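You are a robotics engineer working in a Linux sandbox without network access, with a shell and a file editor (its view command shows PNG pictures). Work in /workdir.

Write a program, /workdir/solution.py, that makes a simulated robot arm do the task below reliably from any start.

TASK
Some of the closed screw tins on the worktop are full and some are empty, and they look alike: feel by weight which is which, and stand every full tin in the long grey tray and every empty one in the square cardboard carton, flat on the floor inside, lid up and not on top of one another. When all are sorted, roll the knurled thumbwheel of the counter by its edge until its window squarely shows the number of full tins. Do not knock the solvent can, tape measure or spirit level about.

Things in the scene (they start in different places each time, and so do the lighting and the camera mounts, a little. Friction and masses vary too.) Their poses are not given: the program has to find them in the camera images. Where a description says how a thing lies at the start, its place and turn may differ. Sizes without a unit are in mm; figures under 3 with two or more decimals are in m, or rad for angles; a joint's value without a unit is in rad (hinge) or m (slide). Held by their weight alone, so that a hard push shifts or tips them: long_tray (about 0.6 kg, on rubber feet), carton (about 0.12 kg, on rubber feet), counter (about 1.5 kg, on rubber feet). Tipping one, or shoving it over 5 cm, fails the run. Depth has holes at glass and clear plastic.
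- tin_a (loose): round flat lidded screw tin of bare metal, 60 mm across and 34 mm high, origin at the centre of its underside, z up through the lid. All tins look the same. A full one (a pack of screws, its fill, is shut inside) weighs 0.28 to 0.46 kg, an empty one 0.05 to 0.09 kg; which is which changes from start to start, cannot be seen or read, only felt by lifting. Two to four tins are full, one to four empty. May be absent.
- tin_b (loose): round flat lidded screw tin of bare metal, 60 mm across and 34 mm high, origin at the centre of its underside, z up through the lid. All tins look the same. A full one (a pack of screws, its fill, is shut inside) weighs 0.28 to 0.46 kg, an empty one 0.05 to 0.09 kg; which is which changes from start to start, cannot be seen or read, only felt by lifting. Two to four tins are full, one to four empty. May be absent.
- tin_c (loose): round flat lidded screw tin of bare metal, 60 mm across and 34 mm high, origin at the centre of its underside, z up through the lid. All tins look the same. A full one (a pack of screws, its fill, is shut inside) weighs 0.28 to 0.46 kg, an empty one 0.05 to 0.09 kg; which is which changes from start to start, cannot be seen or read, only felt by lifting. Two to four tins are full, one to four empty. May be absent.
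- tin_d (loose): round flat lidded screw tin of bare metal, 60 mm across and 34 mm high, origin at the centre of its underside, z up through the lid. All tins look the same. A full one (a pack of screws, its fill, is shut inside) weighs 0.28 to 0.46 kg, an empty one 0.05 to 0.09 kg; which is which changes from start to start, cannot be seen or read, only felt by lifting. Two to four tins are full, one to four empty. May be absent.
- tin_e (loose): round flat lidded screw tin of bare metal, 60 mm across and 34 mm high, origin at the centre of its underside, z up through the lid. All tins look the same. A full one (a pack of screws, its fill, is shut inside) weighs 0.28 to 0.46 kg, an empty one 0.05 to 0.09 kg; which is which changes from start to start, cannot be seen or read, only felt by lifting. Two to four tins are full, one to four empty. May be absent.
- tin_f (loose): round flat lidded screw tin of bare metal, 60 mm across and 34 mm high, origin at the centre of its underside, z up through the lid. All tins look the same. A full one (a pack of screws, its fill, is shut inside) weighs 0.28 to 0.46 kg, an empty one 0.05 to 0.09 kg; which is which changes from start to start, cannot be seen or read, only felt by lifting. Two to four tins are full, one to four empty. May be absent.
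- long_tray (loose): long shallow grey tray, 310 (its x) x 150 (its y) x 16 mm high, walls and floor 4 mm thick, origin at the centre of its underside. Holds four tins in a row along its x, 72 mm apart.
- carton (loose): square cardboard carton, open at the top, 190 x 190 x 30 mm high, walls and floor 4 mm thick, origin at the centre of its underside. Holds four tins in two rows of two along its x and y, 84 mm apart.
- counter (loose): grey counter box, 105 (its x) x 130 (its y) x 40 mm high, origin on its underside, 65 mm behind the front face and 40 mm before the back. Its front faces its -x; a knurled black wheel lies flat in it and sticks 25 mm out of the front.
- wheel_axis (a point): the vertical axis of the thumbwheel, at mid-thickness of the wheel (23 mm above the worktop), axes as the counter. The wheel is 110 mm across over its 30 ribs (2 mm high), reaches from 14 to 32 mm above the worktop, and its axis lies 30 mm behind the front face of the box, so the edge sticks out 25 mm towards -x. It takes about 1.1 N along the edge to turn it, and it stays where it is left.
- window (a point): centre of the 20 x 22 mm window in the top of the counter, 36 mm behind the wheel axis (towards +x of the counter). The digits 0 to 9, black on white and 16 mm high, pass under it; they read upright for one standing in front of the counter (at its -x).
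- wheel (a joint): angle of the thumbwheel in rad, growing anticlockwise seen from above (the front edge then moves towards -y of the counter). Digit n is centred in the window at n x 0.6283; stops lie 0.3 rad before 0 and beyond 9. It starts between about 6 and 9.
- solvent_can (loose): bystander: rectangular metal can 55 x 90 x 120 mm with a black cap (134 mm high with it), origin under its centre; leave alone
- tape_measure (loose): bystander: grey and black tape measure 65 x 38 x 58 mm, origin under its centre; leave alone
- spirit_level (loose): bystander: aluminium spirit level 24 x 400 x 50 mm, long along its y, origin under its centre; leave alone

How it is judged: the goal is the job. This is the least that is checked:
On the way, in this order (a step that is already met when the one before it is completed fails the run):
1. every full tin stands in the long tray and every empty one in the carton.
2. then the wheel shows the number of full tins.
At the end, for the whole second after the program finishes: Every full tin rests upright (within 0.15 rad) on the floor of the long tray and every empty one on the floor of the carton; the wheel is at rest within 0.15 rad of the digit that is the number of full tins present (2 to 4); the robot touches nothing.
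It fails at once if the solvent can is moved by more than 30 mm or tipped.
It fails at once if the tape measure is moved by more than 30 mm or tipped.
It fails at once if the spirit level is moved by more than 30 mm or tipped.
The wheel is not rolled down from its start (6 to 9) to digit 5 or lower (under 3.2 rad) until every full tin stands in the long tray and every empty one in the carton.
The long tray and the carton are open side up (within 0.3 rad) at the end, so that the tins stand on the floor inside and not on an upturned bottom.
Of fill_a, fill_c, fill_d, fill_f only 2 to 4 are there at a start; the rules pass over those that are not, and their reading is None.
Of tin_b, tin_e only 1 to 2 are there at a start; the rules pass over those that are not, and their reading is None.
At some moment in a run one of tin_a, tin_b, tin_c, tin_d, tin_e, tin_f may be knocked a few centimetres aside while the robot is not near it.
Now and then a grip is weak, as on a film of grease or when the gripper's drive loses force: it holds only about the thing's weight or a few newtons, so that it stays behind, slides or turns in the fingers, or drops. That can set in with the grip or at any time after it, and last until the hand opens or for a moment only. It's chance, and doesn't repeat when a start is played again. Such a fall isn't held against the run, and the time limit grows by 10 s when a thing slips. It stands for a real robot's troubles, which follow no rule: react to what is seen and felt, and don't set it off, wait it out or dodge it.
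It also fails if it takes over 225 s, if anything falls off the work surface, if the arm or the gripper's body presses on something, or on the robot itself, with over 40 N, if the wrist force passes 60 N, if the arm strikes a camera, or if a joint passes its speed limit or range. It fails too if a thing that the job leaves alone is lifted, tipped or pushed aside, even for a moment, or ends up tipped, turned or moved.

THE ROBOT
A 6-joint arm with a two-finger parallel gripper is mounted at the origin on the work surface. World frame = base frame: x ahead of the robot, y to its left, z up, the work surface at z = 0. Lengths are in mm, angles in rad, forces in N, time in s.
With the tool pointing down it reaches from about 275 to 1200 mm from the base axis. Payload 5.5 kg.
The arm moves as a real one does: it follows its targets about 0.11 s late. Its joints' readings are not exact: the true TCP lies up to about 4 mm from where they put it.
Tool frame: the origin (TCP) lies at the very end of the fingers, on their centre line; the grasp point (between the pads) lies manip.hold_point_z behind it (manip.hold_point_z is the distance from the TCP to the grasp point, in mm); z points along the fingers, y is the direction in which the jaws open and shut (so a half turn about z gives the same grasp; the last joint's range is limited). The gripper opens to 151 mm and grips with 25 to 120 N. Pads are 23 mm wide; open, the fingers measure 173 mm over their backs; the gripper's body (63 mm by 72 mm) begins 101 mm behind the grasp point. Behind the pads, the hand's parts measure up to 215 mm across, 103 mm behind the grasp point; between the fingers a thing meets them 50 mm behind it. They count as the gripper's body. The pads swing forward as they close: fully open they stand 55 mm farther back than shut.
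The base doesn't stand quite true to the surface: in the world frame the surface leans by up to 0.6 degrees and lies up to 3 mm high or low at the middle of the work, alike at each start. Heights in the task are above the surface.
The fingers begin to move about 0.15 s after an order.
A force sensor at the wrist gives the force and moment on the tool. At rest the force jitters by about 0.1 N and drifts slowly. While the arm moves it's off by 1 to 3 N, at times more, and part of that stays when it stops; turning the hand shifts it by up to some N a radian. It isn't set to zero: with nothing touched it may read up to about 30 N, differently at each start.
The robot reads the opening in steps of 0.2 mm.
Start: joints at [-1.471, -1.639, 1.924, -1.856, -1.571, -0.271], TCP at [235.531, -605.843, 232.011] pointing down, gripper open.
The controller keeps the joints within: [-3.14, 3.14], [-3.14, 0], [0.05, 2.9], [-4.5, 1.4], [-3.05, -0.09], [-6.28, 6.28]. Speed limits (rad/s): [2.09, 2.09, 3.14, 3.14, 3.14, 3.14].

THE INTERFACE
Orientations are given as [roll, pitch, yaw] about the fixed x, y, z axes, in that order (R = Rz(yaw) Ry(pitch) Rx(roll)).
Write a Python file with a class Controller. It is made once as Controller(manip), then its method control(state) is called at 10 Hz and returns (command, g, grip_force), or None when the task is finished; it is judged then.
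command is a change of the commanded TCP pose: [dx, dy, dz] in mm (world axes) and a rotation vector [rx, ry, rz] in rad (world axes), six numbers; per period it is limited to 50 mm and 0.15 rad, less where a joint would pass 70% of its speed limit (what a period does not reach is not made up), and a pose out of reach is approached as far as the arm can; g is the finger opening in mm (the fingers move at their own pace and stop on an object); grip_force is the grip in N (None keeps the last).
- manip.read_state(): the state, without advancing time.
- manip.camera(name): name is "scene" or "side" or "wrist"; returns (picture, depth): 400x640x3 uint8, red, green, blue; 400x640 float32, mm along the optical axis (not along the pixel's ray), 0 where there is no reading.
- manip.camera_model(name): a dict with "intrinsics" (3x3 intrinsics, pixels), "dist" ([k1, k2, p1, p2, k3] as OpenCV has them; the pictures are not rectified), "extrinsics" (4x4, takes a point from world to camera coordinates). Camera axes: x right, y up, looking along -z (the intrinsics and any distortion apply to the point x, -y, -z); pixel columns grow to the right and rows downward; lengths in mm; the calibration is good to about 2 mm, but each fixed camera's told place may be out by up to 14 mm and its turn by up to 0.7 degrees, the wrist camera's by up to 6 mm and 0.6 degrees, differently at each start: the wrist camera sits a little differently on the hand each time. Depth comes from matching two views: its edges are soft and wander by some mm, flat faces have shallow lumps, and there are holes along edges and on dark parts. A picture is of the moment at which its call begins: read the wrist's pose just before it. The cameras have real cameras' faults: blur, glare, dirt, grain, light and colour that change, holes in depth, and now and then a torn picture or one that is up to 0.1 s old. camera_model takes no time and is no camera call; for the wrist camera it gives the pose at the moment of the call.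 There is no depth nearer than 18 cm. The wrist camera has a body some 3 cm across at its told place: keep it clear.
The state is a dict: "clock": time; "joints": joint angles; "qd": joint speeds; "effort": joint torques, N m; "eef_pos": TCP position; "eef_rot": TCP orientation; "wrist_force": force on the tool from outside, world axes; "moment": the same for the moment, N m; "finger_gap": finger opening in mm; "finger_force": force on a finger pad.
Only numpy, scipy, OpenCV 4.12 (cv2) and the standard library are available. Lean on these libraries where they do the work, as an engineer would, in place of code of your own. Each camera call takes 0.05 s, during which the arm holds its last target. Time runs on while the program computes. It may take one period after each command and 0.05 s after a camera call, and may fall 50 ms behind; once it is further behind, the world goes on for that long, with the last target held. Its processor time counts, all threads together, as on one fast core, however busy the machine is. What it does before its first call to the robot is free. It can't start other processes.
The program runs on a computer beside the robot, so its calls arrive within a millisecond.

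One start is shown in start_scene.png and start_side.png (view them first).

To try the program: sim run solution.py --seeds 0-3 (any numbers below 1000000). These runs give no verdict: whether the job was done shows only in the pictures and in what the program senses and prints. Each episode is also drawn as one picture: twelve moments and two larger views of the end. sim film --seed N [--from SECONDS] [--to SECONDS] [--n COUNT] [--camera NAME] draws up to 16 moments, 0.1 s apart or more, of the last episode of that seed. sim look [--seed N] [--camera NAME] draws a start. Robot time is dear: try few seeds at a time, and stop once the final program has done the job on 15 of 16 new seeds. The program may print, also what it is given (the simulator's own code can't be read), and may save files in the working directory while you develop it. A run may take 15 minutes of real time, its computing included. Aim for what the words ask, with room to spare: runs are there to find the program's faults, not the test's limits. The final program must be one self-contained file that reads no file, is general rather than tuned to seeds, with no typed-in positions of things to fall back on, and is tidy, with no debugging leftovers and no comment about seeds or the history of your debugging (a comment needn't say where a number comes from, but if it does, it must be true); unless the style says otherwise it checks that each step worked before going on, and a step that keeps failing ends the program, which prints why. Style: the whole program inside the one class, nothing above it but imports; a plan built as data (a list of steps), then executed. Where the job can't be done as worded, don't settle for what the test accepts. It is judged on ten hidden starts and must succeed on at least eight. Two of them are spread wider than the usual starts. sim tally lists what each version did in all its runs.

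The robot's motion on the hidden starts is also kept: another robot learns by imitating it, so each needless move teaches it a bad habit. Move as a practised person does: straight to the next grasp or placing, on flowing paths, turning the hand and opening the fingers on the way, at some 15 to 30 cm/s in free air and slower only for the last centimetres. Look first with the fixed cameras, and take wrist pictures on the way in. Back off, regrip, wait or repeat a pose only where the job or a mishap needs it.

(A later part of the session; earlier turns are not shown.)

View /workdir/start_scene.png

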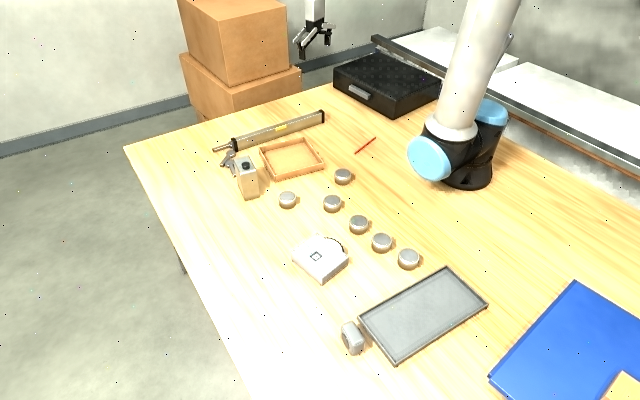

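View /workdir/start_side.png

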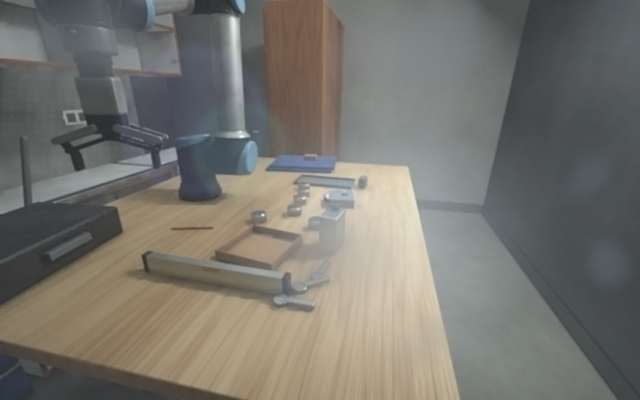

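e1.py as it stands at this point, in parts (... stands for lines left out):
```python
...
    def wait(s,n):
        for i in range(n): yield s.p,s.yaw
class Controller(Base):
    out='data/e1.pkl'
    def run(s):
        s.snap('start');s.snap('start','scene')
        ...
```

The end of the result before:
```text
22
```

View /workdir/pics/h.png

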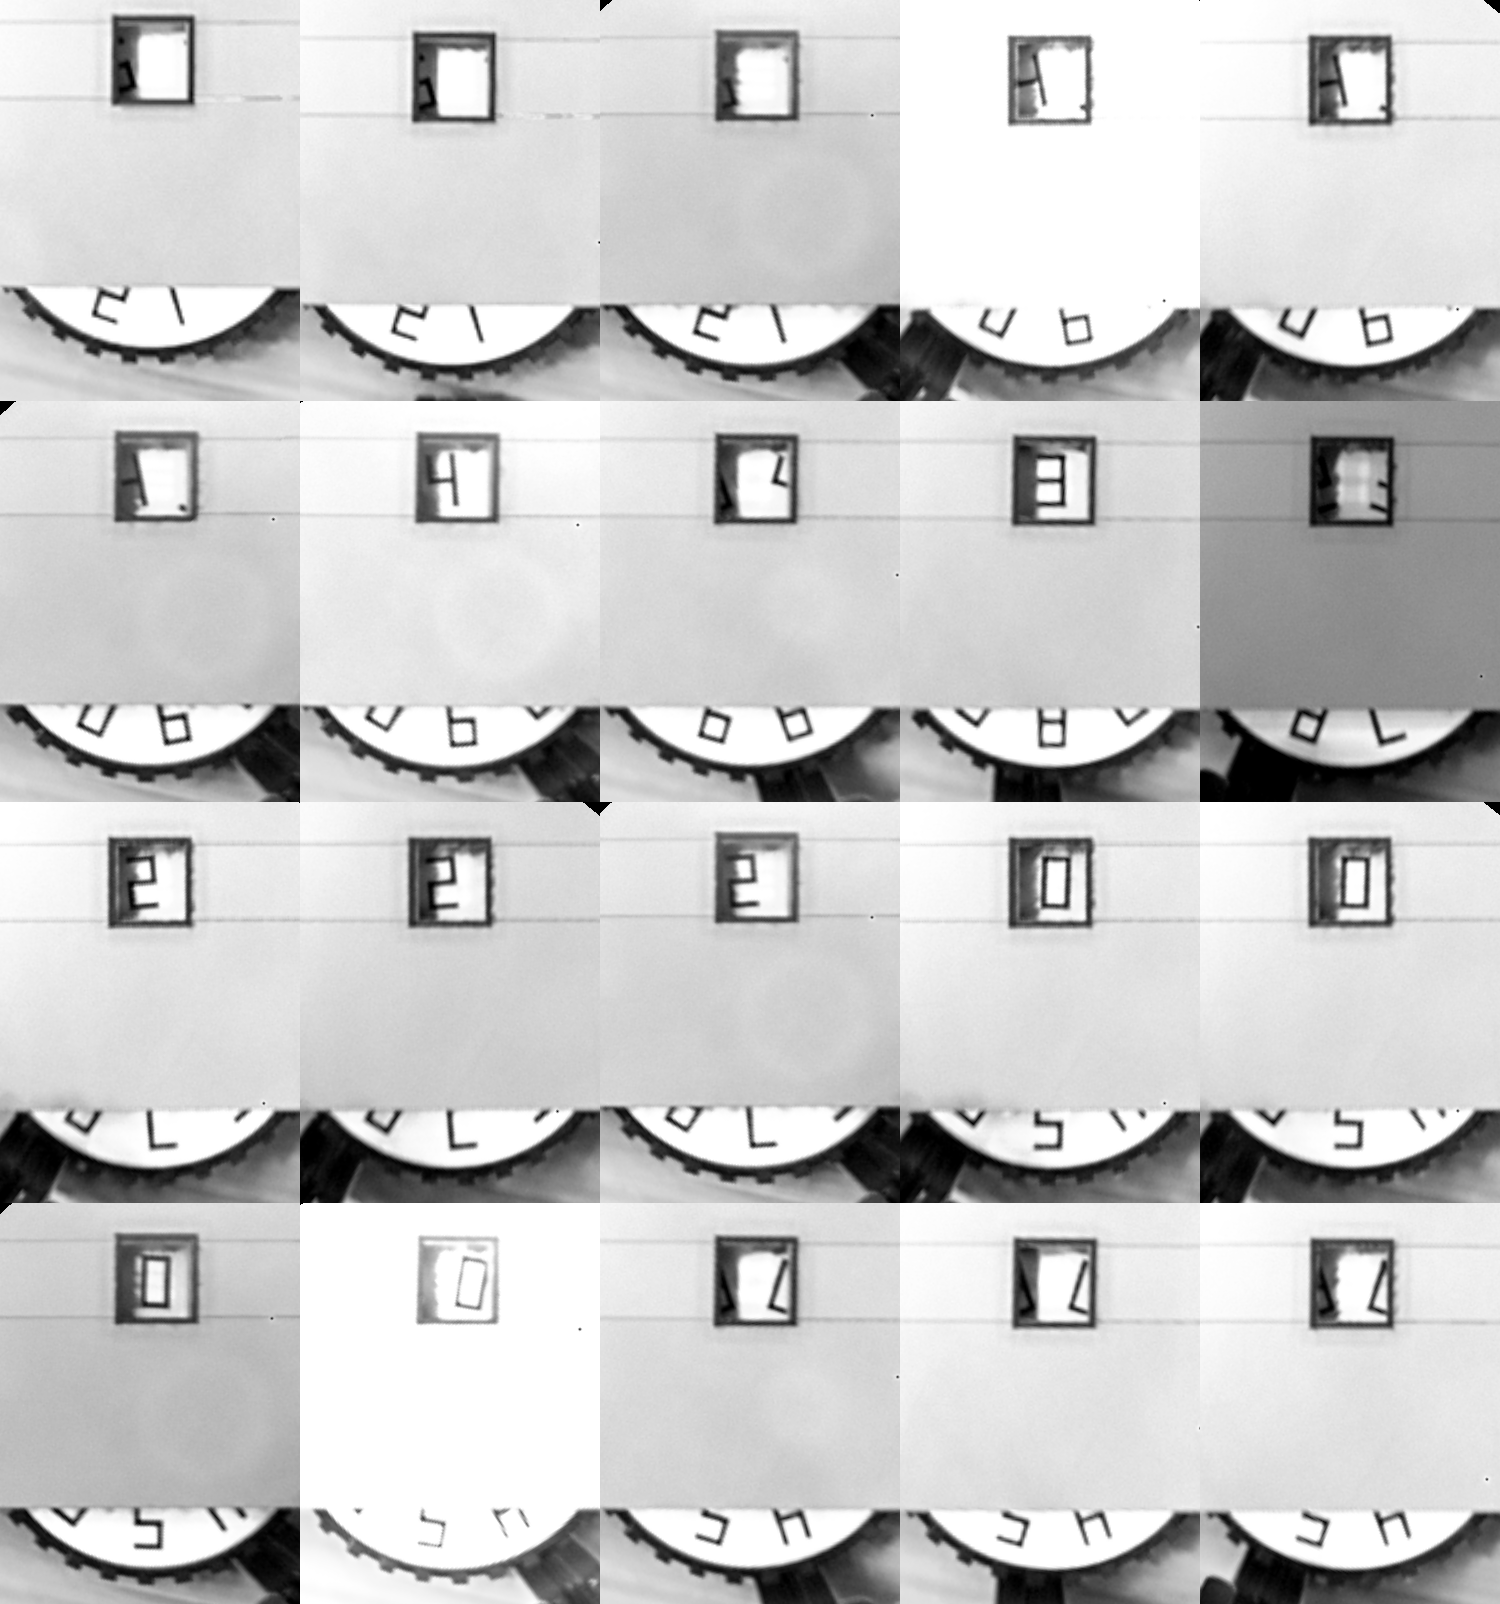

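```bash
cd /workdir; cp solution.py old1.py; python3 - <<'E'
old=open('old1.py').read()
def part(a,b): 
    i=old.index(a); return old[i:old.index(b,i)] if b else old[i:]
new='''from types import SimpleNamespace

import cv2
import numpy as np
from scipy.optimize import least_squares, linear_sum_assignment
from scipy.spatial import cKDTree
from scipy.spatial.transform import Rotation


class Controller:
    """Sorts screw tins by their weight, then rolls the counter to the number of full ones.

    Lengths are in mm. A thing's pose is (x, y, yaw); the hand always points down and its pose is (x, y, z, yaw).
    The counter's pose is that of its wheel's axis. Each step of the plan is a generator that yields once per
    control period and raises Failed if it did not have its effect.
    """

    class Failed(Exception):
        pass

    PERIOD = 0.1
    WORK_CENTRE, WORK_HALF = np.array([600.0, 0.0]), np.array([480.0, 704.0])  # the part of the worktop that is searched
    BASE_R = 260                       # what is seen nearer than this to the base axis is the robot

    TIN_R, TIN_H, FLOOR = 30, 34, 4
    FULL_ABOVE, DOUBT = 1.8, 0.45      # N: the weight that parts full from empty, and the unclear band about it
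    CASE_CENTRE, CASE_HALF, CASE_TOP = np.array([22.5, 0.0]), np.array([52.5, 65.0]), 40
    WHEEL_R, WHEEL_TOP = 55, 32
    DIGIT_R, DIGIT_STEP, DIAL_CELLS = 36, np.pi / 5, 600
    SEGMENTS = ("abcdef", "i", "abged", "abgcd", "fgbc", "afgcd", "afgecd", "abc", "abcdefg", "abcdfg")

    PAD_HALF, FINGER = 11.5, 11        # half the width of a pad, thickness of a finger
    OPEN, NARROW, SQUEEZE = 84, 72, 40
    GRIP, PRESS = 35, 4.2              # N: on a tin, on the wheel's edge
    FAST, SLOW = 280, 110              # mm/s
    TURN_RATE, ROLL_RATE = 1.2, 0.8    # rad/s
    CRUISE, GRASP, THUMB = 62, 3, 11   # heights of the TCP above the surface
    SWEEP = 0.72                       # how far to either side of the wheel's front the fingers stay clear of the case

    def __init__(self, manip):
        self.dial = self.draw_dial()
        self.manip = manip
        self.state = manip.read_state()
        self.pose = np.append(self.state["eef_pos"], self.state["eef_rot"][2])  # as commanded
        self.queue = np.zeros((0, 4))
        self.opening = self.state["finger_gap"]
        self.rays = {name: self.pixel_rays(manip.camera_model(name)) for name in ("scene", "wrist")}
        self.wrist_fix, self.calibrated = np.zeros(3), False
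        self.scene_fix, self.scene_errors = np.zeros(2), {}
        self.levels, self.rest_forces = [], []
        self.tins, self.tin_count, self.held, self.load = [], 0, None, None
        self.boxes, self.tray, self.carton, self.counter, self.clutter = [], None, None, None, np.zeros((0, 3))
        self.thumb = None
        self.plan = [("survey the worktop", self.survey, 3)]
        self.program = self.execute()

    def control(self, state):
        self.state = state
        if next(self.program, "finished") == "finished":
            return None
        change, self.queue = self.queue[:1].sum(axis=0), self.queue[1:]
        self.pose = self.pose + change
        return np.r_[change[:3], 0, 0, change[3]], self.opening, self.GRIP

    # ------------------------------------------------------------------ the plan

    def make_plan(self):
        """The steps that follow the survey, as (name, action, tries)."""
        return [(f"sort tin {n + 1}", self.sort_tin, 5) for n in range(self.tin_count)] + [
            ("check the sorting", self.check_sorting, 4),
            ("set the counter", self.set_counter, 4),
            ("withdraw", self.withdraw, 1),
            ("check that the tins are still in place", self.check_sorting, 4),
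            ("come to rest", self.withdraw, 1)]

    def execute(self):
        while self.plan:
            name, action, tries = self.plan.pop(0)
            for _ in range(tries):
                try:
                    yield from action()
                    break
                except self.Failed as why:
                    print(f"{self.state['clock']:.1f} s, {name}: {why}")
            else:
                print(f"Stopping, because the step '{name}' keeps failing.")
                yield from self.withdraw()
                return
        print("Done.")

    def survey(self):
        """Find everything with the scene camera."""
        yield
        self.note_rest_force(self.state["wrist_force"])
        self.look("wrist", frames=3)
        view = self.look("scene", frames=3)
        self.tray = SimpleNamespace(name="tray", half=np.array([155.0, 75.0]), rim=16, period=np.pi,
                                    slots=np.array([[x, 0.0] for x in (-106.5, -35.5, 35.5, 106.5)]))
        self.carton = SimpleNamespace(name="carton", half=np.array([95.0, 95.0]), rim=30, period=np.pi / 2,
                                      slots=np.array([[x, y] for x in (-38.0, 38.0) for y in (-38.0, 38.0)]))
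        for box in (self.tray, self.carton):
            score, box.pose = self.search_box(view, box)
            if score < 0.2 or not self.refine_box(view, box):
                raise self.Failed(f"the {box.name} is not to be seen")
        score, self.counter = self.search_counter(view)
        if score < 0.6 or not self.refine_counter(view):
            raise self.Failed("the counter is not to be seen")
        self.boxes = [self.tray, self.carton]
        self.track(view)
        if len(self.tins) < 3:
            raise self.Failed(f"only {len(self.tins)} tins are to be seen")
        self.clutter = self.find_clutter(view)
        self.plan += self.make_plan()

    def withdraw(self):
        if self.levels and self.goal()[2] < self.level(self.pose[:2]) + self.CRUISE - 5:
            self.glide(z=self.level(self.pose[:2]) + self.CRUISE + 20, speed=200)
        yield from self.finish()

    # ------------------------------------------------------------------ sorting

    def sort_tin(self):
        """Take the nearest tin that is not yet in its place, weigh it and put it away."""
        waiting = self.waiting_tins()
        if not waiting:
            return
        tin = min(waiting, key=lambda t: np.linalg.norm(t.xy - self.pose[:2]) - 1000 * (t.top > self.TIN_H + 12))
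        try:
            tare = yield from self.pick(tin)
            yield from self.weigh(tin, tare)
            yield from self.place(tin)
        except self.Failed:
            yield from self.recover()
            raise

    def pick(self, tin):
        """Grip a tin. Returns what the force sensor read before the fingers touched it."""
        def aim():
            if not any(tin is t for t in self.tins):
                raise self.Failed("the tin is no longer where it was")
            grasp[:] = self.plan_grasp(tin)
            return np.append(tin.xy, grasp[0])

        def sight(view):
            return tin.sighted or (view.blur < 3 and self.fit_tumbled(view, tin))

        grasp = []
        if not (yield from self.approach(aim, tin.top + 3, self.OPEN, sight)):
            raise self.Failed("the wrist camera does not make out the tin")
        if tin.axis[2] < np.cos(1.0):
            raise self.Failed("the tin lies on its side, and there is no telling which end is its lid")
        _, height, self.opening = grasp
        self.glide(z=self.level(tin.xy) + height, speed=self.SLOW)
        if not (yield from self.guarded(10)):
            raise self.Failed("the fingers met something on the way down")
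        yield
        self.opening = self.SQUEEZE if self.opening == self.OPEN else self.opening
        tare = yield from self.feel(2)
        self.note_rest_force(tare)
        self.opening = self.SQUEEZE
        yield from self.close_fingers()
        self.tins = [t for t in self.tins if t is not tin]
        self.held, tin.surveyed = tin, None
        self.load = np.array([0.0, height - tin.middle, 0.0])
        self.check_grip()
        return tare

    def weigh(self, tin, tare):
        """Lift the tin clear and feel its weight."""
        self.glide(z=self.pose[2] + self.CRUISE - self.GRASP, speed=200)
        while len(self.queue):
            yield
            self.check_grip()
        yield
        self.observe()
        weight = tare[2] - (yield from self.feel(3))[2]
        if abs(weight - self.FULL_ABOVE) < self.DOUBT:
            weight = tare[2] - (yield from self.feel(8))[2]
        self.check_grip()
        if abs(weight - self.FULL_ABOVE) < self.DOUBT or not -0.5 < weight < 6:
            raise self.Failed(f"a weight of {weight:.2f} N is neither full nor empty")
        tin.full = bool(weight > self.FULL_ABOVE)
        print(f"{self.state['clock']:.1f} s: a tin of {weight:.2f} N, {'full' if tin.full else 'empty'}")

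    def place(self, tin):
        """Stand the held tin on a free spot in its container."""
        def aim():
            yaw, _ = self.best_yaw(self.to_world(box.pose, slot), self.GRASP + self.FLOOR, self.NARROW)
            return np.append(self.to_world(np.append(self.to_world(box.pose, slot), yaw), [-self.footing()[0], 0]), yaw)

        def sight(view):
            return view.blur < 3 and self.refine_box(view, box)

        box = self.tray if tin.full else self.carton
        slot = self.free_slot(box)
        if not (yield from self.approach(aim, self.footing()[1] + 43, self.SQUEEZE, sight)):
            raise self.Failed(f"the wrist camera does not make out the {box.name}")
        yield from self.set_down(self.to_world(box.pose, slot), self.FLOOR)

    def set_down(self, spot, floor):
        """Lower the held tin onto a floor, let go, and look at it while starting up again."""
        self.glide(z=self.level(spot) + floor + self.footing()[1] + 0.5, speed=self.SLOW)
        yield from self.guarded(9)
        self.check_grip()
        yield
        tin, self.held, self.opening = self.held, None, self.NARROW
        self.track(self.look("scene"), holding=1)
        tin.xy, tin.top, tin.middle, tin.standing = spot, self.TIN_H + floor, self.TIN_H / 2 + floor, False
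        self.tins.append(tin)
        for _ in range(10):
            yield
            if self.state["finger_gap"] > 2 * self.TIN_R + 4:
                break
        self.glide(z=self.level(spot) + self.CRUISE, speed=200)
        while len(self.queue) > 2:
            yield
        self.observe()

    def recover(self):
        """After a mishap: get the hand empty and clear, and find out where the tins are."""
        tin = self.held
        if tin is not None and self.state["finger_gap"] > 2 * self.TIN_R - 6:
            try:
                aim = lambda: np.append(tin.xy, self.best_yaw(tin.xy, self.GRASP, self.NARROW)[0])
                yield from self.approach(aim, self.footing()[1] + 43, self.SQUEEZE, lambda view: True)
                yield from self.set_down(tin.xy, self.FLOOR * (self.box_under(tin.xy) is not None))
                return
            except self.Failed as why:
                print(f"{self.state['clock']:.1f} s, while putting the tin back: {why}")
        self.brake()
        if tin is not None:
            tin.xy, tin.standing, self.held = self.state["eef_pos"][:2].copy(), False, None
            if self.state["eef_pos"][2] > self.level(tin.xy) + self.CRUISE - 5:
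                tin.xy -= 1.5 * (self.pose[:2] - tin.xy)
            self.tins.append(tin)
        self.opening = max(self.opening, self.NARROW)
        self.glide(z=max(self.goal()[2], self.level(self.pose[:2]) + self.CRUISE + 15), speed=200)
        yield from self.finish()
        self.observe()
        self.track(self.look("scene", frames=3))

    def check_sorting(self):
        """Make sure that every tin has been seen standing in its container; put right any that is not."""
        self.track(self.look("scene"))
        for _ in range(self.tin_count):
            if len(self.tins) < self.tin_count:
                yield from self.look_around()
            for tin in [t for t in self.tins if not t.standing and self.is_sorted(t)]:
                aim = lambda: np.append(tin.xy, self.goal()[3])
                yield from self.approach(aim, self.CRUISE + 20, self.OPEN,
                                         lambda view: tin.sighted or (view.blur < 3 and self.fit_tumbled(view, tin)))
            if not self.waiting_tins():
                break
            yield from self.sort_tin()
        in_place = sum(tin.standing and self.is_sorted(tin) for tin in self.tins)
        if in_place < max(self.tin_count, len(self.tins)):
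            raise self.Failed(f"only {in_place} of {self.tin_count} tins are seen in their places")

    def look_around(self):
        """Raise the hand out of the scene camera's way and look for a missing tin."""
        self.glide(z=self.level(self.pose[:2]) + 240)
        yield from self.finish()
        self.observe()
        self.track(self.look("scene", frames=3))

    # ------------------------------------------------------------------ the counter

    def set_counter(self):
        """Roll the wheel, in strokes along its edge, until it shows the number of full tins."""
        count = sum(bool(tin.full) for tin in self.tins)
        target = count * self.DIGIT_STEP
        low, high = yield from self.reach_wheel()
        try:
            angle = yield from self.read_dial()
            print(f"{self.state['clock']:.1f} s: the counter shows {angle / self.DIGIT_STEP:.2f} and is to show {count}")
            for _ in range(12):
                turn = target - angle
                if abs(turn) < 0.04:
                    break
                stroke = turn / np.ceil(abs(turn) / (high - low - 0.06))
                if not low - 0.01 <= self.thumb.angle + stroke <= high + 0.01:
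                    self.swing(high if stroke < 0 else low)
                    yield from self.finish(settle=0)
                if not self.thumb.touching:
                    yield from self.touch_wheel()
                yield from self.roll(stroke)
                before, angle = angle, (yield from self.read_dial())
                if abs(angle - before - stroke) > 0.1 + 0.5 * abs(stroke):
                    raise self.Failed(f"the wheel turned by {angle - before:.2f} rad in a stroke of {stroke:.2f} rad")
        finally:
            self.swing(self.thumb.angle)
        yield from self.finish(settle=0)
        angle = yield from self.read_dial()
        if abs(angle - target) > 0.07:
            raise self.Failed(f"the counter shows {angle / self.DIGIT_STEP:.2f}")
        print(f"{self.state['clock']:.1f} s: the counter shows {angle / self.DIGIT_STEP:.2f}")

    def thumb_pose(self, angle, radius):
        """The hand's pose with the edges of its shut fingers facing the wheel's axis, `angle` round from the front."""
        return np.append(self.to_world(self.counter, -radius * self.turn(angle)[:, 0]), self.counter[2] + angle)

    def reach_wheel(self):
        """Bring the shut fingers down beside the wheel. Returns the range of angles that is free for a stroke."""
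        contact = self.WHEEL_R + self.PAD_HALF
        points = self.obstacles(counter=False)
        angles = np.linspace(-self.SWEEP, self.SWEEP, 25)
        poses = [self.thumb_pose(angle, contact + 3) for angle in angles]
        free = np.array([self.room(points, pose[:2], pose[2:], self.THUMB, 0)[0] > 7 for pose in poses])
        run = max(np.split(np.arange(len(free)), np.flatnonzero(~free)), key=len)
        run = angles[run[free[run]]]
        if len(run) < 5:
            raise self.Failed("there is no room in front of the wheel")
        if not (yield from self.approach(lambda: self.thumb_pose(run[-1], contact + 6), self.CASE_TOP + 10, 0,
                                         lambda view: view.blur < 3 and self.refine_counter(view))):
            raise self.Failed("the wrist camera does not make out the counter")
        self.glide(z=self.level(self.goal()[:2]) + self.THUMB, speed=self.SLOW)
        if not (yield from self.guarded(10)):
            raise self.Failed("the fingers met something on the way down")
        yield
        tare = yield from self.feel(2)
        self.note_rest_force(tare)
        self.thumb = SimpleNamespace(angle=run[-1], radius=contact + 6, contact=contact + 0.7, touching=False,
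                                     bias=self.force_bias(tare))
        return run[0], run[-1]

    def move_thumb(self, angle, radius, delay=0):
        self.thumb.angle, self.thumb.radius = angle, radius
        change = self.thumb_pose(angle, radius) - self.goal()[[0, 1, 3]]
        self.enqueue(np.insert(change, 2, 0)[None], delay)

    def pressing(self):
        """The force with which the fingers press towards the wheel's axis."""
        yaw = self.state["eef_rot"][2]
        return -(self.state["wrist_force"][:2] - self.thumb.bias(yaw)) @ self.turn(yaw)[:, 0]

    def swing(self, angle):
        """Queue a move off the wheel's edge and round it to `angle`."""
        thumb = self.thumb
        away = max(thumb.radius, thumb.contact + 4)
        path = [(thumb.angle, (thumb.radius + away) / 2), (thumb.angle, away)]
        if angle != thumb.angle:
            shares = np.cumsum(self.shares(abs(angle - thumb.angle) / self.TURN_RATE))
            path[1:] = [(thumb.angle + share * (angle - thumb.angle), away) for share in shares]
            path[-1] = (angle, thumb.contact + 2.5)
        for tick, (at, radius) in enumerate(path):
            self.move_thumb(at, radius, tick)
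        thumb.touching = False

    def touch_wheel(self):
        """Close in on the wheel's edge until the fingers press on it."""
        thumb = self.thumb
        while (force := self.pressing()) < 0.6 * self.PRESS or thumb.radius > thumb.contact + 3:
            if thumb.radius < self.WHEEL_R + self.PAD_HALF - 5:
                raise self.Failed("the fingers do not feel the wheel")
            step = np.clip(0.7 * (thumb.radius - thumb.contact - 0.3), 0.28 if force < 1 else 0.08, 2.5)
            self.move_thumb(thumb.angle, thumb.radius - step)
            yield
        thumb.touching, thumb.contact = True, thumb.radius + 0.4

    def roll(self, stroke):
        """Carry the wheel's edge along, turning the hand with it and holding the pressure."""
        thumb = self.thumb
        for share in self.shares(abs(stroke) / self.ROLL_RATE):
            excess = self.pressing() - self.PRESS
            if excess > 15:
                raise self.Failed("the fingers are jammed at the wheel")
            self.move_thumb(thumb.angle + share * stroke, thumb.radius + np.clip(0.04 * excess, -0.2, 0.5))
            yield
        yield

    def read_dial(self):
        """The wheel's angle, from the digits in the window and on the part that sticks out."""
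        total = 0
        for pictures in range(1, 7):
            total = total + self.match_dial(self.look("wrist"))
            best = int(np.argmax(total))
            rival = np.roll(total, -best)[25:-25].max()
            if total[best] > 0.3 * pictures and rival < 0.85 * total[best]:
                return (best * 2 * np.pi / self.DIAL_CELLS + self.DIGIT_STEP / 2) % (2 * np.pi) - self.DIGIT_STEP / 2
            yield
        raise self.Failed("the digits cannot be read")

    def dial_cells(self):
        """Points of the ring of digits, by angle and radius."""
        angles = np.arange(self.DIAL_CELLS) * 2 * np.pi / self.DIAL_CELLS
        return np.c_[np.cos(angles), np.sin(angles)][:, None] * (self.DIGIT_R + np.arange(-9.5, 10, 0.5))[:, None]

    def draw_dial(self):
        """How dark each point of the ring is with the wheel at zero. The digits are made of straight segments."""
        up, left = 7.2, 3.5
        bars = {"a": (up, 0, 0, left), "g": (0, 0, 0, left), "d": (-up, 0, 0, left), "i": (0, 0, up, 0),
                "f": (up / 2, left, up / 2, 0), "b": (up / 2, -left, up / 2, 0),
                "e": (-up / 2, left, up / 2, 0), "c": (-up / 2, -left, up / 2, 0)}  # centre and half size
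        cells, dial = self.dial_cells(), 0
        for digit, segments in enumerate(self.SEGMENTS):
            local = cells @ self.turn(-digit * self.DIGIT_STEP) - [self.DIGIT_R, 0]
            distance = np.min([self.box_distance(local - bars[s][:2], np.array(bars[s][2:])) for s in segments], axis=0)
            dial = dial + np.exp(-0.5 * (distance / 0.9) ** 2)
        return dial

    def match_dial(self, view):
        """For each angle of the wheel, the correlation of the drawn ring with what can be seen of the real one."""
        step, half, steered_by = 0.4, 52, self.counter
        self.refine_counter(view)
        pose, self.counter = self.counter, steered_by if self.thumb.touching else self.counter
        grey = self.top_view(view, view.picture.astype(np.float32).mean(axis=2), pose, half, step, self.WHEEL_TOP, smooth=True)
        seen = np.isfinite(grey)
        grey = cv2.GaussianBlur(np.where(seen, grey, np.float32(255)), (0, 0), 1)
        paper = cv2.morphologyEx(grey, cv2.MORPH_CLOSE, cv2.getStructuringElement(cv2.MORPH_ELLIPSE, (11, 11)))
        cells = self.dial_cells()
        at = (cells / step + half // step).astype(np.float32)
        ink, seen = (cv2.remap(image, at, None, cv2.INTER_LINEAR) for image in ((paper - grey) / (paper + 20), seen.astype(np.float32)))
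        eye = self.to_local(pose, view.camera[:2, 3])
        through = cells + (eye - cells) * (self.CASE_TOP - self.WHEEL_TOP) / (view.camera[2, 3] - self.WHEEL_TOP)
        in_window = np.maximum(*(self.box_distance(xy - [self.DIGIT_R, 0], np.array([10.0, 9.0])) for xy in (cells, through))) < -0.5
        mask = (in_window | (through[..., 0] < self.CASE_CENTRE[0] - self.CASE_HALF[0] - 1.5)) & (seen > 0.99)
        if mask.sum() < 500:
            return np.zeros(self.DIAL_CELLS)
        ink = np.minimum(ink, np.percentile(ink[mask], 95))
        ink = (ink - ink[mask].mean()) * mask

        def sweep(image, ring):
            return np.fft.irfft((np.fft.rfft(image, axis=0) * np.fft.rfft(ring, axis=0).conj()).sum(axis=1))

        spread = sweep(mask, self.dial ** 2) - sweep(mask, self.dial) ** 2 / mask.sum()
        return sweep(ink, self.dial) / np.sqrt(np.maximum(spread, 1) * (ink ** 2).sum() + 1e-9)

    # ------------------------------------------------------------------ what is where

    def box_under(self, xy):
        """The container whose walls surround a tin at `xy`, if any."""
        return next((box for box in self.boxes if self.box_distance(self.to_local(box.pose, xy), box.half) < 6 - self.TIN_R), None)

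    def is_sorted(self, tin):
        return (tin.full is not None and tin.top < self.TIN_H + self.FLOOR + 5
                and self.box_under(tin.xy) is (self.tray if tin.full else self.carton))

    def waiting_tins(self):
        """The unsorted tins and, while there are any, those that fell into their container across several slots."""
        waiting = [tin for tin in self.tins if not self.is_sorted(tin)]
        for tin in self.tins if waiting else []:
            if self.is_sorted(tin):
                box = self.box_under(tin.xy)
                blocked = np.sum(np.linalg.norm(self.to_world(box.pose, box.slots) - tin.xy, axis=1) < 2 * self.TIN_R - 4)
                if blocked > 1 and self.best_yaw(tin.xy, self.GRASP + self.FLOOR, self.NARROW, tin)[1] > 2:
                    return [tin]
        return waiting

    def level(self, xy):
        """Height of the worktop in the arm's own coordinates, from the wrist pictures taken so far."""
        samples = np.array(self.levels)
        away = samples[:, :2] - xy
        weight = 1 / (1 + np.linalg.norm(away, axis=1) / 60)
        basis = np.vstack([np.c_[away, np.ones(len(away))] * weight[:, None], [[30, 0, 0], [0, 30, 0]]])
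        return np.linalg.lstsq(basis, np.r_[samples[:, 2] * weight, 0, 0], rcond=None)[0][2]

    def observe(self):
        """Take a wrist picture and bring what is known up to date."""
        view = self.look("wrist")
        self.track(view, holding=int(self.held is not None))
        if self.held is not None:
            self.measure_load(view)
        return view

    def track(self, view, holding=0):
        """Match the lids in a picture to the known tins; take up new tins and forget those that are gone."""
        wrist = view.name == "wrist"
        steady = wrist and view.blur < 3
        lids = self.find_lids(view, *((view.tcp[:2], 240) if wrist else (self.WORK_CENTRE, 600)))
        pairs = []
        if lids and self.tins:
            apart = np.array([[np.linalg.norm(lid.xy - tin.xy) for tin in self.tins] for lid in lids])
            pairs = [(lids[i], self.tins[j]) for i, j in zip(*linear_sum_assignment(np.minimum(apart, 75))) if apart[i, j] < 75]
        if wrist:
            self.register(pairs, steady)
        for tin in self.tins:
            tin.sighted = False
        for lid, tin in pairs:
            tin.sighted, tin.standing, tin.axis = steady, True, np.array([0.0, 0.0, 1.0])
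            if steady or np.linalg.norm(lid.xy - tin.xy) > (8 + view.blur if wrist else 15):
                tin.xy = lid.xy
            if steady or abs(lid.top - tin.top) > 6:
                tin.top, tin.middle = lid.top, lid.top - self.TIN_H / 2
        self.tins = [tin for tin in self.tins if any(tin is t for _, t in pairs) or not self.is_bare(view, tin)]
        for lid in lids:
            if not any(lid is paired for paired, _ in pairs) and not (holding and np.linalg.norm(lid.xy - view.tcp[:2]) < 50):
                self.add_tin(lid.xy, lid.top, standing=True, surveyed=None if wrist else lid.xy - self.scene_fix)
        if len(self.tins) + holding < self.tin_count and view.blur < 3:
            self.find_stray(view)
        self.tin_count = max(self.tin_count, len(self.tins) + holding)

    def add_tin(self, xy, top, standing=False, surveyed=None):
        self.tins.append(SimpleNamespace(xy=xy, top=top, middle=top - self.TIN_H / 2, axis=np.array([0.0, 0.0, 1.0]),
                                         full=None, standing=standing, sighted=False, surveyed=surveyed))

    def register(self, pairs, steady):
        """Shift what the scene camera found by the error that the wrist camera finds in the tins' places."""
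        errors = {tuple(tin.surveyed): lid.xy - tin.surveyed for lid, tin in pairs if tin.surveyed is not None}
        if steady:
            self.scene_errors = {**errors, **self.scene_errors}
        errors = np.array(list((self.scene_errors or errors).values())).reshape(-1, 2)
        errors = errors[np.linalg.norm(errors, axis=1) < 42]
        if len(errors):
            # One of the tins may have been knocked since: go by those that agree best.
            apart = np.linalg.norm(errors[:, None] - errors, axis=-1)
            typical = np.argmin(apart.sum(axis=1) + 0.1 * np.linalg.norm(errors, axis=1))
            shift = errors[apart[typical] < 12].mean(axis=0) - self.scene_fix
            self.scene_fix = self.scene_fix + shift
            for tin in self.tins:
                tin.xy = tin.xy + shift
            for places in (self.tray.pose, self.carton.pose, self.counter, self.clutter):
                places[..., :2] += shift

    def is_bare(self, view, tin):
        heights = self.top_view(view, view.height, np.append(tin.xy, 0), 12, 2, tin.middle + 10)
        return view.blur < 8 and np.mean(heights < self.TIN_H / 2) > 0.85

    def obstacles(self, ignore=None, counter=True):
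        """Points (x, y, height) on everything that stands on the worktop."""
        angles = np.linspace(0, 2 * np.pi, 128, endpoint=False)
        circle = np.c_[np.cos(angles), np.sin(angles)]
        square = circle / np.abs(circle).max(axis=1, keepdims=True)
        outlines = [(tin.xy + self.TIN_R * circle[::4], tin.top) for tin in self.tins if tin is not ignore]
        outlines += [(self.to_world(box.pose, square * (box.half - inset)), box.rim) for box in self.boxes for inset in (0, 4)]
        if counter:
            outlines += [(self.to_world(self.counter, square * self.CASE_HALF + self.CASE_CENTRE), self.CASE_TOP),
                         (self.counter[:2] + self.WHEEL_R * circle[::2], self.WHEEL_TOP)]
        return np.vstack([self.clutter] + [np.c_[xy, np.full(len(xy), top)] for xy, top in outlines])

    def room(self, points, xy, yaws, height, gap):
        """For each yaw, the free space beside the hand when its TCP is `height` above the worktop at `xy`."""
        near = points[(np.linalg.norm(points[:, :2] - xy, axis=1) < 130) & (points[:, 2] > height + gap / 15 - 1)]
        away, rise = near[:, :2] - xy, near[:, 2:] - height
        cos, sin = np.cos(yaws)[:, None], np.sin(yaws)[:, None]
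        local = np.stack([away[:, 0] * cos + away[:, 1] * sin, away[:, 1] * cos - away[:, 0] * sin], axis=-1)
        fingers, links, body = [self.PAD_HALF, gap / 2 + self.FINGER], [24, gap / 2 + 36], [38, max(gap / 2 + 30, 55)]
        return self.box_distance(local, np.select([rise < 48, rise < 105], [fingers, links], body)).min(axis=1, initial=14)

    def best_yaw(self, xy, height, gap, ignore=None, yaws=None):
        """The yaw that gives the hand room at a spot with little turning, and that room."""
        outward, present = np.arctan2(xy[1], xy[0]), self.goal()[3]
        if yaws is None:
            yaws = np.append(outward + np.arange(-1.7, 1.71, 0.05), present)
        room = self.room(self.obstacles(ignore), xy, yaws, height, gap)
        best = np.argmin(-room + 3 * np.abs(yaws - present) + 1.5 * np.abs(yaws - outward))
        return yaws[best], room[best]

    def plan_grasp(self, tin):
        """Yaw, height and opening for gripping a tin: low and wide if there is room, else narrower and higher."""
        yaws, options = None, []
        if tin.axis[2] < np.cos(0.1):  # only the level diameter of a leaning tin can be gripped
            outward = np.arctan2(tin.xy[1], tin.xy[0])
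            lean = outward + self.wrap(np.arctan2(tin.axis[1], tin.axis[0]) - outward, np.pi)
            yaws = lean + np.array([-0.15, 0, 0.15])
        for raised, gap in ((0, self.OPEN), (0, self.NARROW), (9, self.NARROW), (18, self.NARROW)):
            height = max(tin.middle - self.TIN_H / 2, 0) + self.GRASP + raised
            yaw, room = self.best_yaw(tin.xy, height, gap, tin, yaws)
            if room > 3:
                return yaw, height, gap
            options.append((room - raised / 6, yaw, height, gap))
        return max(options)[1:]

    def free_slot(self, box):
        """A spot in a container, in its frame, with room for a tin and the fingers."""
        others = np.array([self.to_local(box.pose, tin.xy) for tin in self.tins] + [[np.inf, 0]])
        anywhere = self.grid(120, 6).reshape(-1, 2)
        anywhere = anywhere[self.box_distance(anywhere, box.half) < -self.TIN_R - 10]
        nudged = (box.slots[:, None] + self.grid(6, 6).reshape(-1, 2)).reshape(-1, 2)
        for spots in (box.slots, nudged, anywhere):
            spots = spots[np.linalg.norm(spots[:, None] - others, axis=-1).min(axis=1) > 2 * self.TIN_R + 5]
            spots = spots[::len(spots) // 40 + 1]
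            places = self.to_world(box.pose, spots)
            rooms = np.array([self.best_yaw(xy, self.GRASP + self.FLOOR, self.NARROW)[1] for xy in places])
            if len(spots) and rooms.max() > 1:
                return spots[np.argmax(np.minimum(rooms, 8) - np.linalg.norm(places - self.pose[:2], axis=1) / 100)]
        raise self.Failed(f"there is no room in the {box.name}")

    # ------------------------------------------------------------------ moving

    def goal(self):
        """Where the hand will be when the queued motion has run."""
        return self.pose + self.queue.sum(axis=0)

    def shares(self, seconds):
        """The part of a move that falls to each period, with a soft start and end."""
        ramp = np.hanning(7 if seconds > 0.35 else 6)[1:-1]
        shares = np.convolve(np.ones(max(1, int(np.ceil(seconds / self.PERIOD)))), ramp)
        return shares / shares.sum()

    def profile(self, change, speed):
        return np.outer(self.shares(max(np.linalg.norm(change[:3]) / speed, abs(change[3]) / self.TURN_RATE)), change)

    def enqueue(self, increments, delay=0):
        """Lay a motion over those already queued, so that one flows into the next. Returns when it ends."""
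        delay = max(delay, 0)
        end = delay + len(increments)
        self.queue = np.pad(self.queue, ((0, max(0, end - len(self.queue))), (0, 0)))
        self.queue[delay:end] += increments
        return end

    def glide(self, xy=None, z=None, yaw=None, speed=FAST, delay=0):
        """Queue a straight move of the coordinates that are given."""
        goal = self.goal()
        target = goal.copy()
        for where, value in ((slice(0, 2), xy), (2, z), (3, yaw)):
            if value is not None:
                target[where] = value
        return self.enqueue(self.profile(target - goal, speed), delay)

    def brake(self):
        self.queue = np.outer([0.6, 0.25], self.queue[:1].sum(axis=0))

    def finish(self, settle=1):
        for _ in range(len(self.queue) and len(self.queue) + settle):
            yield

    def guarded(self, limit):
        """Run the queued motion; stop short and return False if the force changes by more than `limit`."""
        before = self.state["wrist_force"]
        while len(self.queue):
            yield
            if np.linalg.norm(self.state["wrist_force"] - before) > limit:
                self.queue = np.array([[0, 0, self.state["eef_pos"][2] + 1 - self.pose[2], 0]])
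                yield
                return False
        return True

    def travel(self, target, height):
        """Queue an arc to `height` above a pose: up, over all that is in the way, and down.

        Returns the numbers of periods until the hand sets off and until it is over the pose.
        """
        start, floor = self.goal(), self.level(target[:2])
        points, way = self.obstacles(), target[:2] - start[:2]
        along = np.clip((points[:, :2] - start[:2]) @ way / max(way @ way, 1), 0, 1)
        aside = np.linalg.norm(points[:, :2] - start[:2] - along[:, None] * way, axis=1)
        hang = self.footing()[1] if self.held is not None else 0
        needed = np.where(aside < 62, points[:, 2] + 15 + hang, points[:, 2] - 34)[aside < 100].max(initial=0)
        cruise, clear = floor + max(self.CRUISE, needed, height), 0
        across = self.profile(np.r_[way, 0, target[2] - start[3]], self.FAST)
        if cruise > start[2] + 5:
            self.glide(z=cruise, speed=200)
        if cruise > self.pose[2] + 25:
            clear = int(np.argmax(self.pose[2] + np.cumsum(self.queue[:, 2]) > cruise - 25))
        if cruise < start[2] - 20:
            down = self.profile(np.array([0, 0, cruise - start[2], 0]), 140)
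            clear = max(0, len(down) + 3 - len(across))
            self.enqueue(down, len(across) - len(down) - 3)
        over = self.enqueue(across, clear)
        self.glide(z=floor + height, speed=200, delay=over - 2)
        return clear, over

    def approach(self, aim, height, opening, sight):
        """Fly to `height` above the pose that `aim` gives, correcting it from wrist pictures on the way in.

        Returns whether `sight` made out the target in a picture from above it.
        """
        def correct():
            seen = sight(self.observe())
            target, goal = aim(), self.goal()
            error = np.linalg.norm(target[:2] - goal[:2]) + 40 * abs(target[2] - goal[3])
            return seen, error, self.glide(xy=target[:2], yaw=target[2])

        clear, over = self.travel(aim(), height)
        pictures = [over - 3] if self.scene_errors else [over - 8, over - 3]
        tick = 0
        while tick <= over:
            if tick == clear + 1:
                self.opening = opening
            if tick in pictures and tick > clear + 2:
                _, error, end = correct()
                if error > 6:
                    over = max(over, tick + end - 1)
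            yield
            tick += 1
            self.check_grip()
        for _ in range(4):
            seen, error, end = correct()
            if seen and error < 7:
                return True
            for _ in range(end + 1 if error >= 7 else 1):
                yield
            self.check_grip()
        return False

    # ------------------------------------------------------------------ feeling and holding

    def feel(self, periods):
        """Mean force on the hand over the next periods."""
        total = 0
        for _ in range(periods):
            yield
            total = total + self.state["wrist_force"]
        return total / periods

    def note_rest_force(self, force):
        self.rest_forces.append((self.pose[3], force[:2]))

    def force_bias(self, tare):
        """The sensor's level zero as a function of yaw: a part of it turns with the hand."""
        basis = np.vstack([np.c_[self.turn(yaw), np.eye(2)] for yaw, _ in self.rest_forces] + [0.1 * np.eye(2, 4)])
        turning = np.linalg.lstsq(basis, np.concatenate([force for _, force in self.rest_forces] + [[0, 0]]), rcond=None)[0][:2]
        fixed = tare[:2] - self.turn(self.pose[3]) @ turning
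        return lambda yaw: fixed + self.turn(yaw) @ turning

    def close_fingers(self):
        """Wait until the closing fingers have stopped."""
        for _ in range(12):
            before = self.state["finger_gap"]
            yield
            gap = self.state["finger_gap"]
            if gap < self.NARROW - 3 and (before - gap < 0.5 or (gap < 2 * self.TIN_R + 2 and self.state["finger_force"] > 0.6 * self.GRIP)):
                return

    def check_grip(self):
        if self.held is not None and self.state["finger_gap"] < 2 * self.TIN_R - 6:
            raise self.Failed("the tin has slipped from the fingers")

    def in_hand_frame(self, view):
        """The points near the fingers, in the tool frame."""
        return (view.points[view.depth < 300] - view.tcp) @ view.hand

    def calibrate(self, view):
        """Correct the wrist camera's place on the hand by where it sees the two pads."""
        points, fixes = self.in_hand_frame(view), []
        tip = -55 * (view.gap / 151) ** 2.7
        points = points[(np.abs(points[:, 0]) < 25) & (points[:, 2] > tip - 30) & (points[:, 2] < tip + 10)]
        for side in (-1, 1):
            pad = points[np.abs(side * points[:, 1] - view.gap / 2 - 4) < 15]
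            if len(pad) < 80:
                return
            front = np.percentile(pad[:, 0], 85)
            face = pad[pad[:, 0] < front - 5]
            y = np.median(face[:, 1]) if len(face) > 40 else np.inf
            face = face[np.abs(face[:, 1] - y) < 1.5]
            edge = pad[(np.abs(side * (pad[:, 1] - y) - self.FINGER / 2) < 3.5) & (pad[:, 0] > front - 4)]
            if len(face) < 40 or len(edge) < 10:
                return
            fixes.append([self.PAD_HALF - np.median(edge[:, 0]), side * view.gap / 2 - y, tip - 1 - np.percentile(face[:, 2], 97)])
        if abs(fixes[0][1] - fixes[1][1]) < 2.5:
            self.wrist_fix, self.calibrated = np.mean(fixes, axis=0), True

    def measure_load(self, view):
        """Fit the held tin's section (tool x, tool z, tilt) to the strip of it that shows between the fingers."""
        points = self.in_hand_frame(view)
        strip = points[(np.abs(points[:, 1]) < 8) & (np.abs(points[:, 0]) < 50) & (np.abs(points[:, 2] + 15) < 42)][:, ::2]
        strip = strip[::len(strip) // 200 + 1]
        section = lambda xz: self.box_distance(xz, np.array([self.TIN_R - 0.5, self.TIN_H / 2]))
        for change in ([0, 0, 0], [0, 12, 0], [0, 0, 0.6], [0, 0, -0.6]) if len(strip) > 80 else ():
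            load = self.fit_pose(self.load + change, strip, section, 1.0)
            local = self.to_local(load, strip)
            if np.mean((np.abs(section(local)) < 2) & (local[:, 1] < self.TIN_H / 2 - 3)) > 0.7:
                self.load = load
                return

    def footing(self):
        """How far ahead of the TCP (tool x) the held tin will come to stand, and how far it hangs below the TCP."""
        side = np.sign(self.load[2])
        x, z = self.to_world(self.load, [side * self.TIN_R, self.TIN_H / 2])
        return x - side * self.TIN_R, z

'''
geo=part("    # ------------------------------------------------------------------ geometry",None)
geo=geo.replace('''len(self.wrist_fixes) < 5 and self.opening > self.RELEASE''','''not self.calibrated and self.opening >= self.OPEN''')
geo=geo.replace('''    def top_view(self, view, image, pose, half, step, level, smooth=False):
        """Resample an image as a square map about `pose`, true to scale `level` above the worktop."""''','''    def top_view(self, view, image, pose, half, step, level, smooth=False):
        """Resample an image as a square map about `pose`, true to scale `level` above the worktop.

        What lies outside the picture comes out as infinite.
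        """''').replace("borderValue=np.nan","borderValue=np.inf")
geo=geo.replace("(lambda xy: edge(xy) < -24, low, np.inf, -1.0)","(lambda xy: edge(xy) < -24, low, np.inf, -1.0)")
geo=geo.replace('''        return np.vstack(contours or [np.empty((0, 2))]) - float(half)
''','''        cells = np.vstack(contours or [np.empty((0, 2), int)])
        hidden = cv2.dilate((heights > level + 8).astype(np.uint8), np.ones((7, 7), np.uint8))
        return cells[hidden[cells[:, 1], cells[:, 0]] == 0] - float(half)
''')
geo=geo.replace('''    @staticmethod
    def pixel_rays(model):''','''    def unexplained(self, view, ignore=None):
        """Points (x, y, height) above the worktop that belong neither to the hand nor to anything known."""
        slack, jump = (4, 9) if view.name == "wrist" else (12, 30)
        smooth = cv2.morphologyEx(np.nan_to_num(view.depth), cv2.MORPH_GRADIENT, np.ones((3, 3), np.uint8)) < jump
        chosen = smooth & (view.height > 14) & (view.height < 110)
        points = np.c_[view.points[chosen][:, :2], view.height[chosen]][::2 if view.name == "wrist" else 1]
        xy, height = points[:, :2], points[:, 2]
        hand = self.to_local(self.pose[[0, 1, 3]], xy)
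        known = [(np.linalg.norm(xy - tin.xy, axis=1) - self.TIN_R, tin.top) for tin in self.tins if tin is not ignore]
        known += [(np.abs(self.box_distance(self.to_local(box.pose, xy), box.half - 2)) - 2, box.rim) for box in self.boxes]
        known += [(self.box_distance(self.to_local(self.counter, xy) - self.CASE_CENTRE, self.CASE_HALF), self.CASE_TOP),
                  (np.linalg.norm(xy - self.counter[:2], axis=1) - self.WHEEL_R, self.WHEEL_TOP),
                  (np.linalg.norm(xy, axis=1) - self.BASE_R, np.inf),
                  (-self.box_distance(xy - self.WORK_CENTRE, self.WORK_HALF), np.inf),
                  (cKDTree(self.clutter[:, :2]).query(xy, distance_upper_bound=30)[0] - 8, np.inf)]
        keep = ~np.any([(outside < slack) & (height < top + slack / 2 + 1) for outside, top in known], axis=0)
        rise = height - (view.tcp[2] - view.plane @ [*view.tcp[:2], 1])
        fingers = self.box_distance(np.abs(hand) - [0, view.gap / 2 + 5], np.array([self.PAD_HALF, 7])) < slack
        keep &= ~((rise > -slack) & fingers) & ~((rise > 40) & (self.box_distance(hand, np.array([40, 90])) < slack))
        return points[keep]

    def find_stray(self, view):
        """Take up a tin that is not standing level, as the densest lump of unexplained points."""
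        points = self.unexplained(view)
        if len(points) < (300 if view.name == "wrist" else 60):
            return
        probes = points[::len(points) // 300 + 1]
        near = np.linalg.norm(probes[:, None, :2] - probes[:, :2], axis=-1) < 35
        lump = points[np.linalg.norm(points[:, :2] - probes[np.argmax(near.sum(axis=1)), :2], axis=1) < 45]
        top = np.percentile(lump[:, 2], 97)
        if len(lump) > (300 if view.name == "wrist" else 60) and top > self.TIN_H - 2 and lump[:, :2].std(axis=0).min() > 6:
            self.add_tin(lump[:, :2].mean(axis=0), top)

    def fit_tumbled(self, view, tin):
        """Fit a cylinder in any attitude to a tin whose lid is not found level. Returns whether it fits."""
        def axis(fit):
            return Rotation.from_rotvec([fit[3], fit[4], 0]).as_matrix()[:, 2]

        def distance(fit):
            along = (points - fit[:3]) @ axis(fit)
            across = np.sqrt(np.maximum(np.sum((points - fit[:3]) ** 2, axis=1) - along ** 2, 0))
            return self.box_distance(np.c_[across, along], np.array([self.TIN_R - 0.5, self.TIN_H / 2]))

        points = self.unexplained(view, ignore=tin)
        points = points[np.linalg.norm(points[:, :2] - tin.xy, axis=1) < 55]
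        if len(points) < 250:
            return False
        points, middle = points[::len(points) // 200 + 1], np.median(points, axis=0)
        normal = np.linalg.svd(points - middle, full_matrices=False)[2][2]
        normal *= np.sign(normal[2])
        starts = [np.r_[middle - 15 * normal, -normal[1], normal[0]]]
        starts += [np.r_[middle - [0, 0, 22], 1.4 * self.turn(angle)[0]] for angle in np.arange(4) * np.pi / 4]
        for start in starts:
            fit = least_squares(distance, start, loss="cauchy", f_scale=2, x_scale=[1, 1, 1, 0.04, 0.04], max_nfev=20).x
            up = axis(fit) * np.sign(axis(fit)[2])
            reach = self.TIN_H / 2 * up[2] + self.TIN_R * np.hypot(up[0], up[1])
            if np.mean(np.abs(distance(fit)) < 2) > 0.85 and -4 < fit[2] - reach < self.CASE_TOP + 5:
                tin.xy, tin.middle, tin.top, tin.axis = fit[:2], fit[2], fit[2] + reach, up
                tin.standing = up[2] > np.cos(0.08)
                return True
        return False

    @staticmethod
    def pixel_rays(model):''')
open('solution.py','w').write(new+geo)
E
cat > v.py <<'E'
from off import *
from solution import Controller
for k in (0,):
  log,fr,notes=load(k)
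  e1=pickle.load(open('data/e1.pkl','rb'))[1]
  fr+=[dict(f,fix=np.array([1.75,-2.5,1.7]),pose=np.r_[f['st']['eef_pos'],0],counter=np.array([567,167,.09]),st=dict(f['st'],clock=99)) for f in e1 if f['tag'] in('c60','c130')]
  for f in fr:
    if f['n']!='wrist' or f['st']['clock']<12: continue
    c,v=replay(Controller,f);c.thumb=NS(touching=False);t=time.time();s=c.match_dial(v);b=s.argmax()
    o=[]
    for seg in ('bc',):
        d=c.dial;c.SEGMENTS=Controller.SEGMENTS[:1]+(seg,)+Controller.SEGMENTS[2:];c.dial=c.draw_dial();o.append(c.match_dial(v).max().round(2));c.dial=d
    print(round(f['st']['clock'],1),b/60,s[b].round(2),np.roll(s,-b)[25:-25].max().round(2),o,c.counter,round(time.time()-t,3))
E
python3 v.py
```

```text
12.4 3.4833333333333334 0.72 0.7 [np.float64(0.94)] [652.37 150.     0.2 ] 0.149
13.1 3.466666666666667 0.72 0.7 [np.float64(0.93)] [652.31 150.16   0.21] 0.14
14.3 2.5 0.7 0.69 [np.float64(0.93)] [652.67 149.9    0.2 ] 0.145
17.9 4.316666666666666 0.89 0.87 [np.float64(0.91)] [652.81 151.01   0.2 ] 0.127
18.1 4.316666666666666 0.89 0.88 [np.float64(0.89)] [652.71 151.24   0.2 ] 0.131
20.0 4.3 0.86 0.82 [np.float64(0.86)] [653.27 150.31   0.21] 0.13
21.4 4.133333333333334 0.89 0.78 [np.float64(0.9)] [652.63 149.92   0.18] 0.115
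22.0 3.55 0.9 0.81 [np.float64(0.91)] [652.31 150.1    0.2 ] 0.121
22.5 3.0 0.91 0.84 [np.float64(0.92)] [652.52 150.48   0.2 ] 0.115
23.1 2.466666666666667 0.96 0.82 [np.float64(0.96)] [652.77 150.77   0.2 ] 0.123
23.7 2.1333333333333333 0.92 0.77 [np.float64(0.93)] [652.81 151.1    0.2 ] 0.115
24.0 2.1333333333333333 0.92 0.77 [np.float64(0.92)] [652.71 151.21   0.2 ] 0.12
25.8 2.1333333333333333 0.85 0.72 [np.float64(0.88)] [652.73 149.82   0.2 ] 0.136
29.5 9.95 0.84 0.71 [np.float64(0.85)] [652.81 151.2    0.2 ] 0.117
29.7 9.95 0.86 0.71 [np.float64(0.87)] [652.61 151.15   0.2 ] 0.131
31.6 9.95 0.86 0.72 [np.float64(0.89)] [652.74 149.82   0.2 ] 0.128
33.0 9.75 0.73 0.59 [np.float64(0.77)] [652.51 150.02   0.2 ] 0.134
33.6 9.516666666666667 0.88 0.72 [np.float64(0.89)] [652.44 150.25   0.2 ] 0.145
34.1 9.516666666666667 0.84 0.72 [np.float64(0.86)] [652.66 151.04   0.2 ] 0.163
34.7 9.516666666666667 0.88 0.74 [np.float64(0.89)] [653.46 151.95   0.19] 0.142
35.3 9.533333333333333 0.9 0.76 [np.float64(0.9)] [654.74 152.91   0.18] 0.142
35.6 9.533333333333333 0.92 0.75 [np.float64(0.91)] [654.66 152.89   0.18] 0.15
99 6.75 0.71 0.66 [np.float64(0.91)] [567.07 167.71   0.1 ] 0.111
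99 6.75 0.47 0.46 [np.float64(0.63)] [567.53 167.32   0.09] 0.123
```

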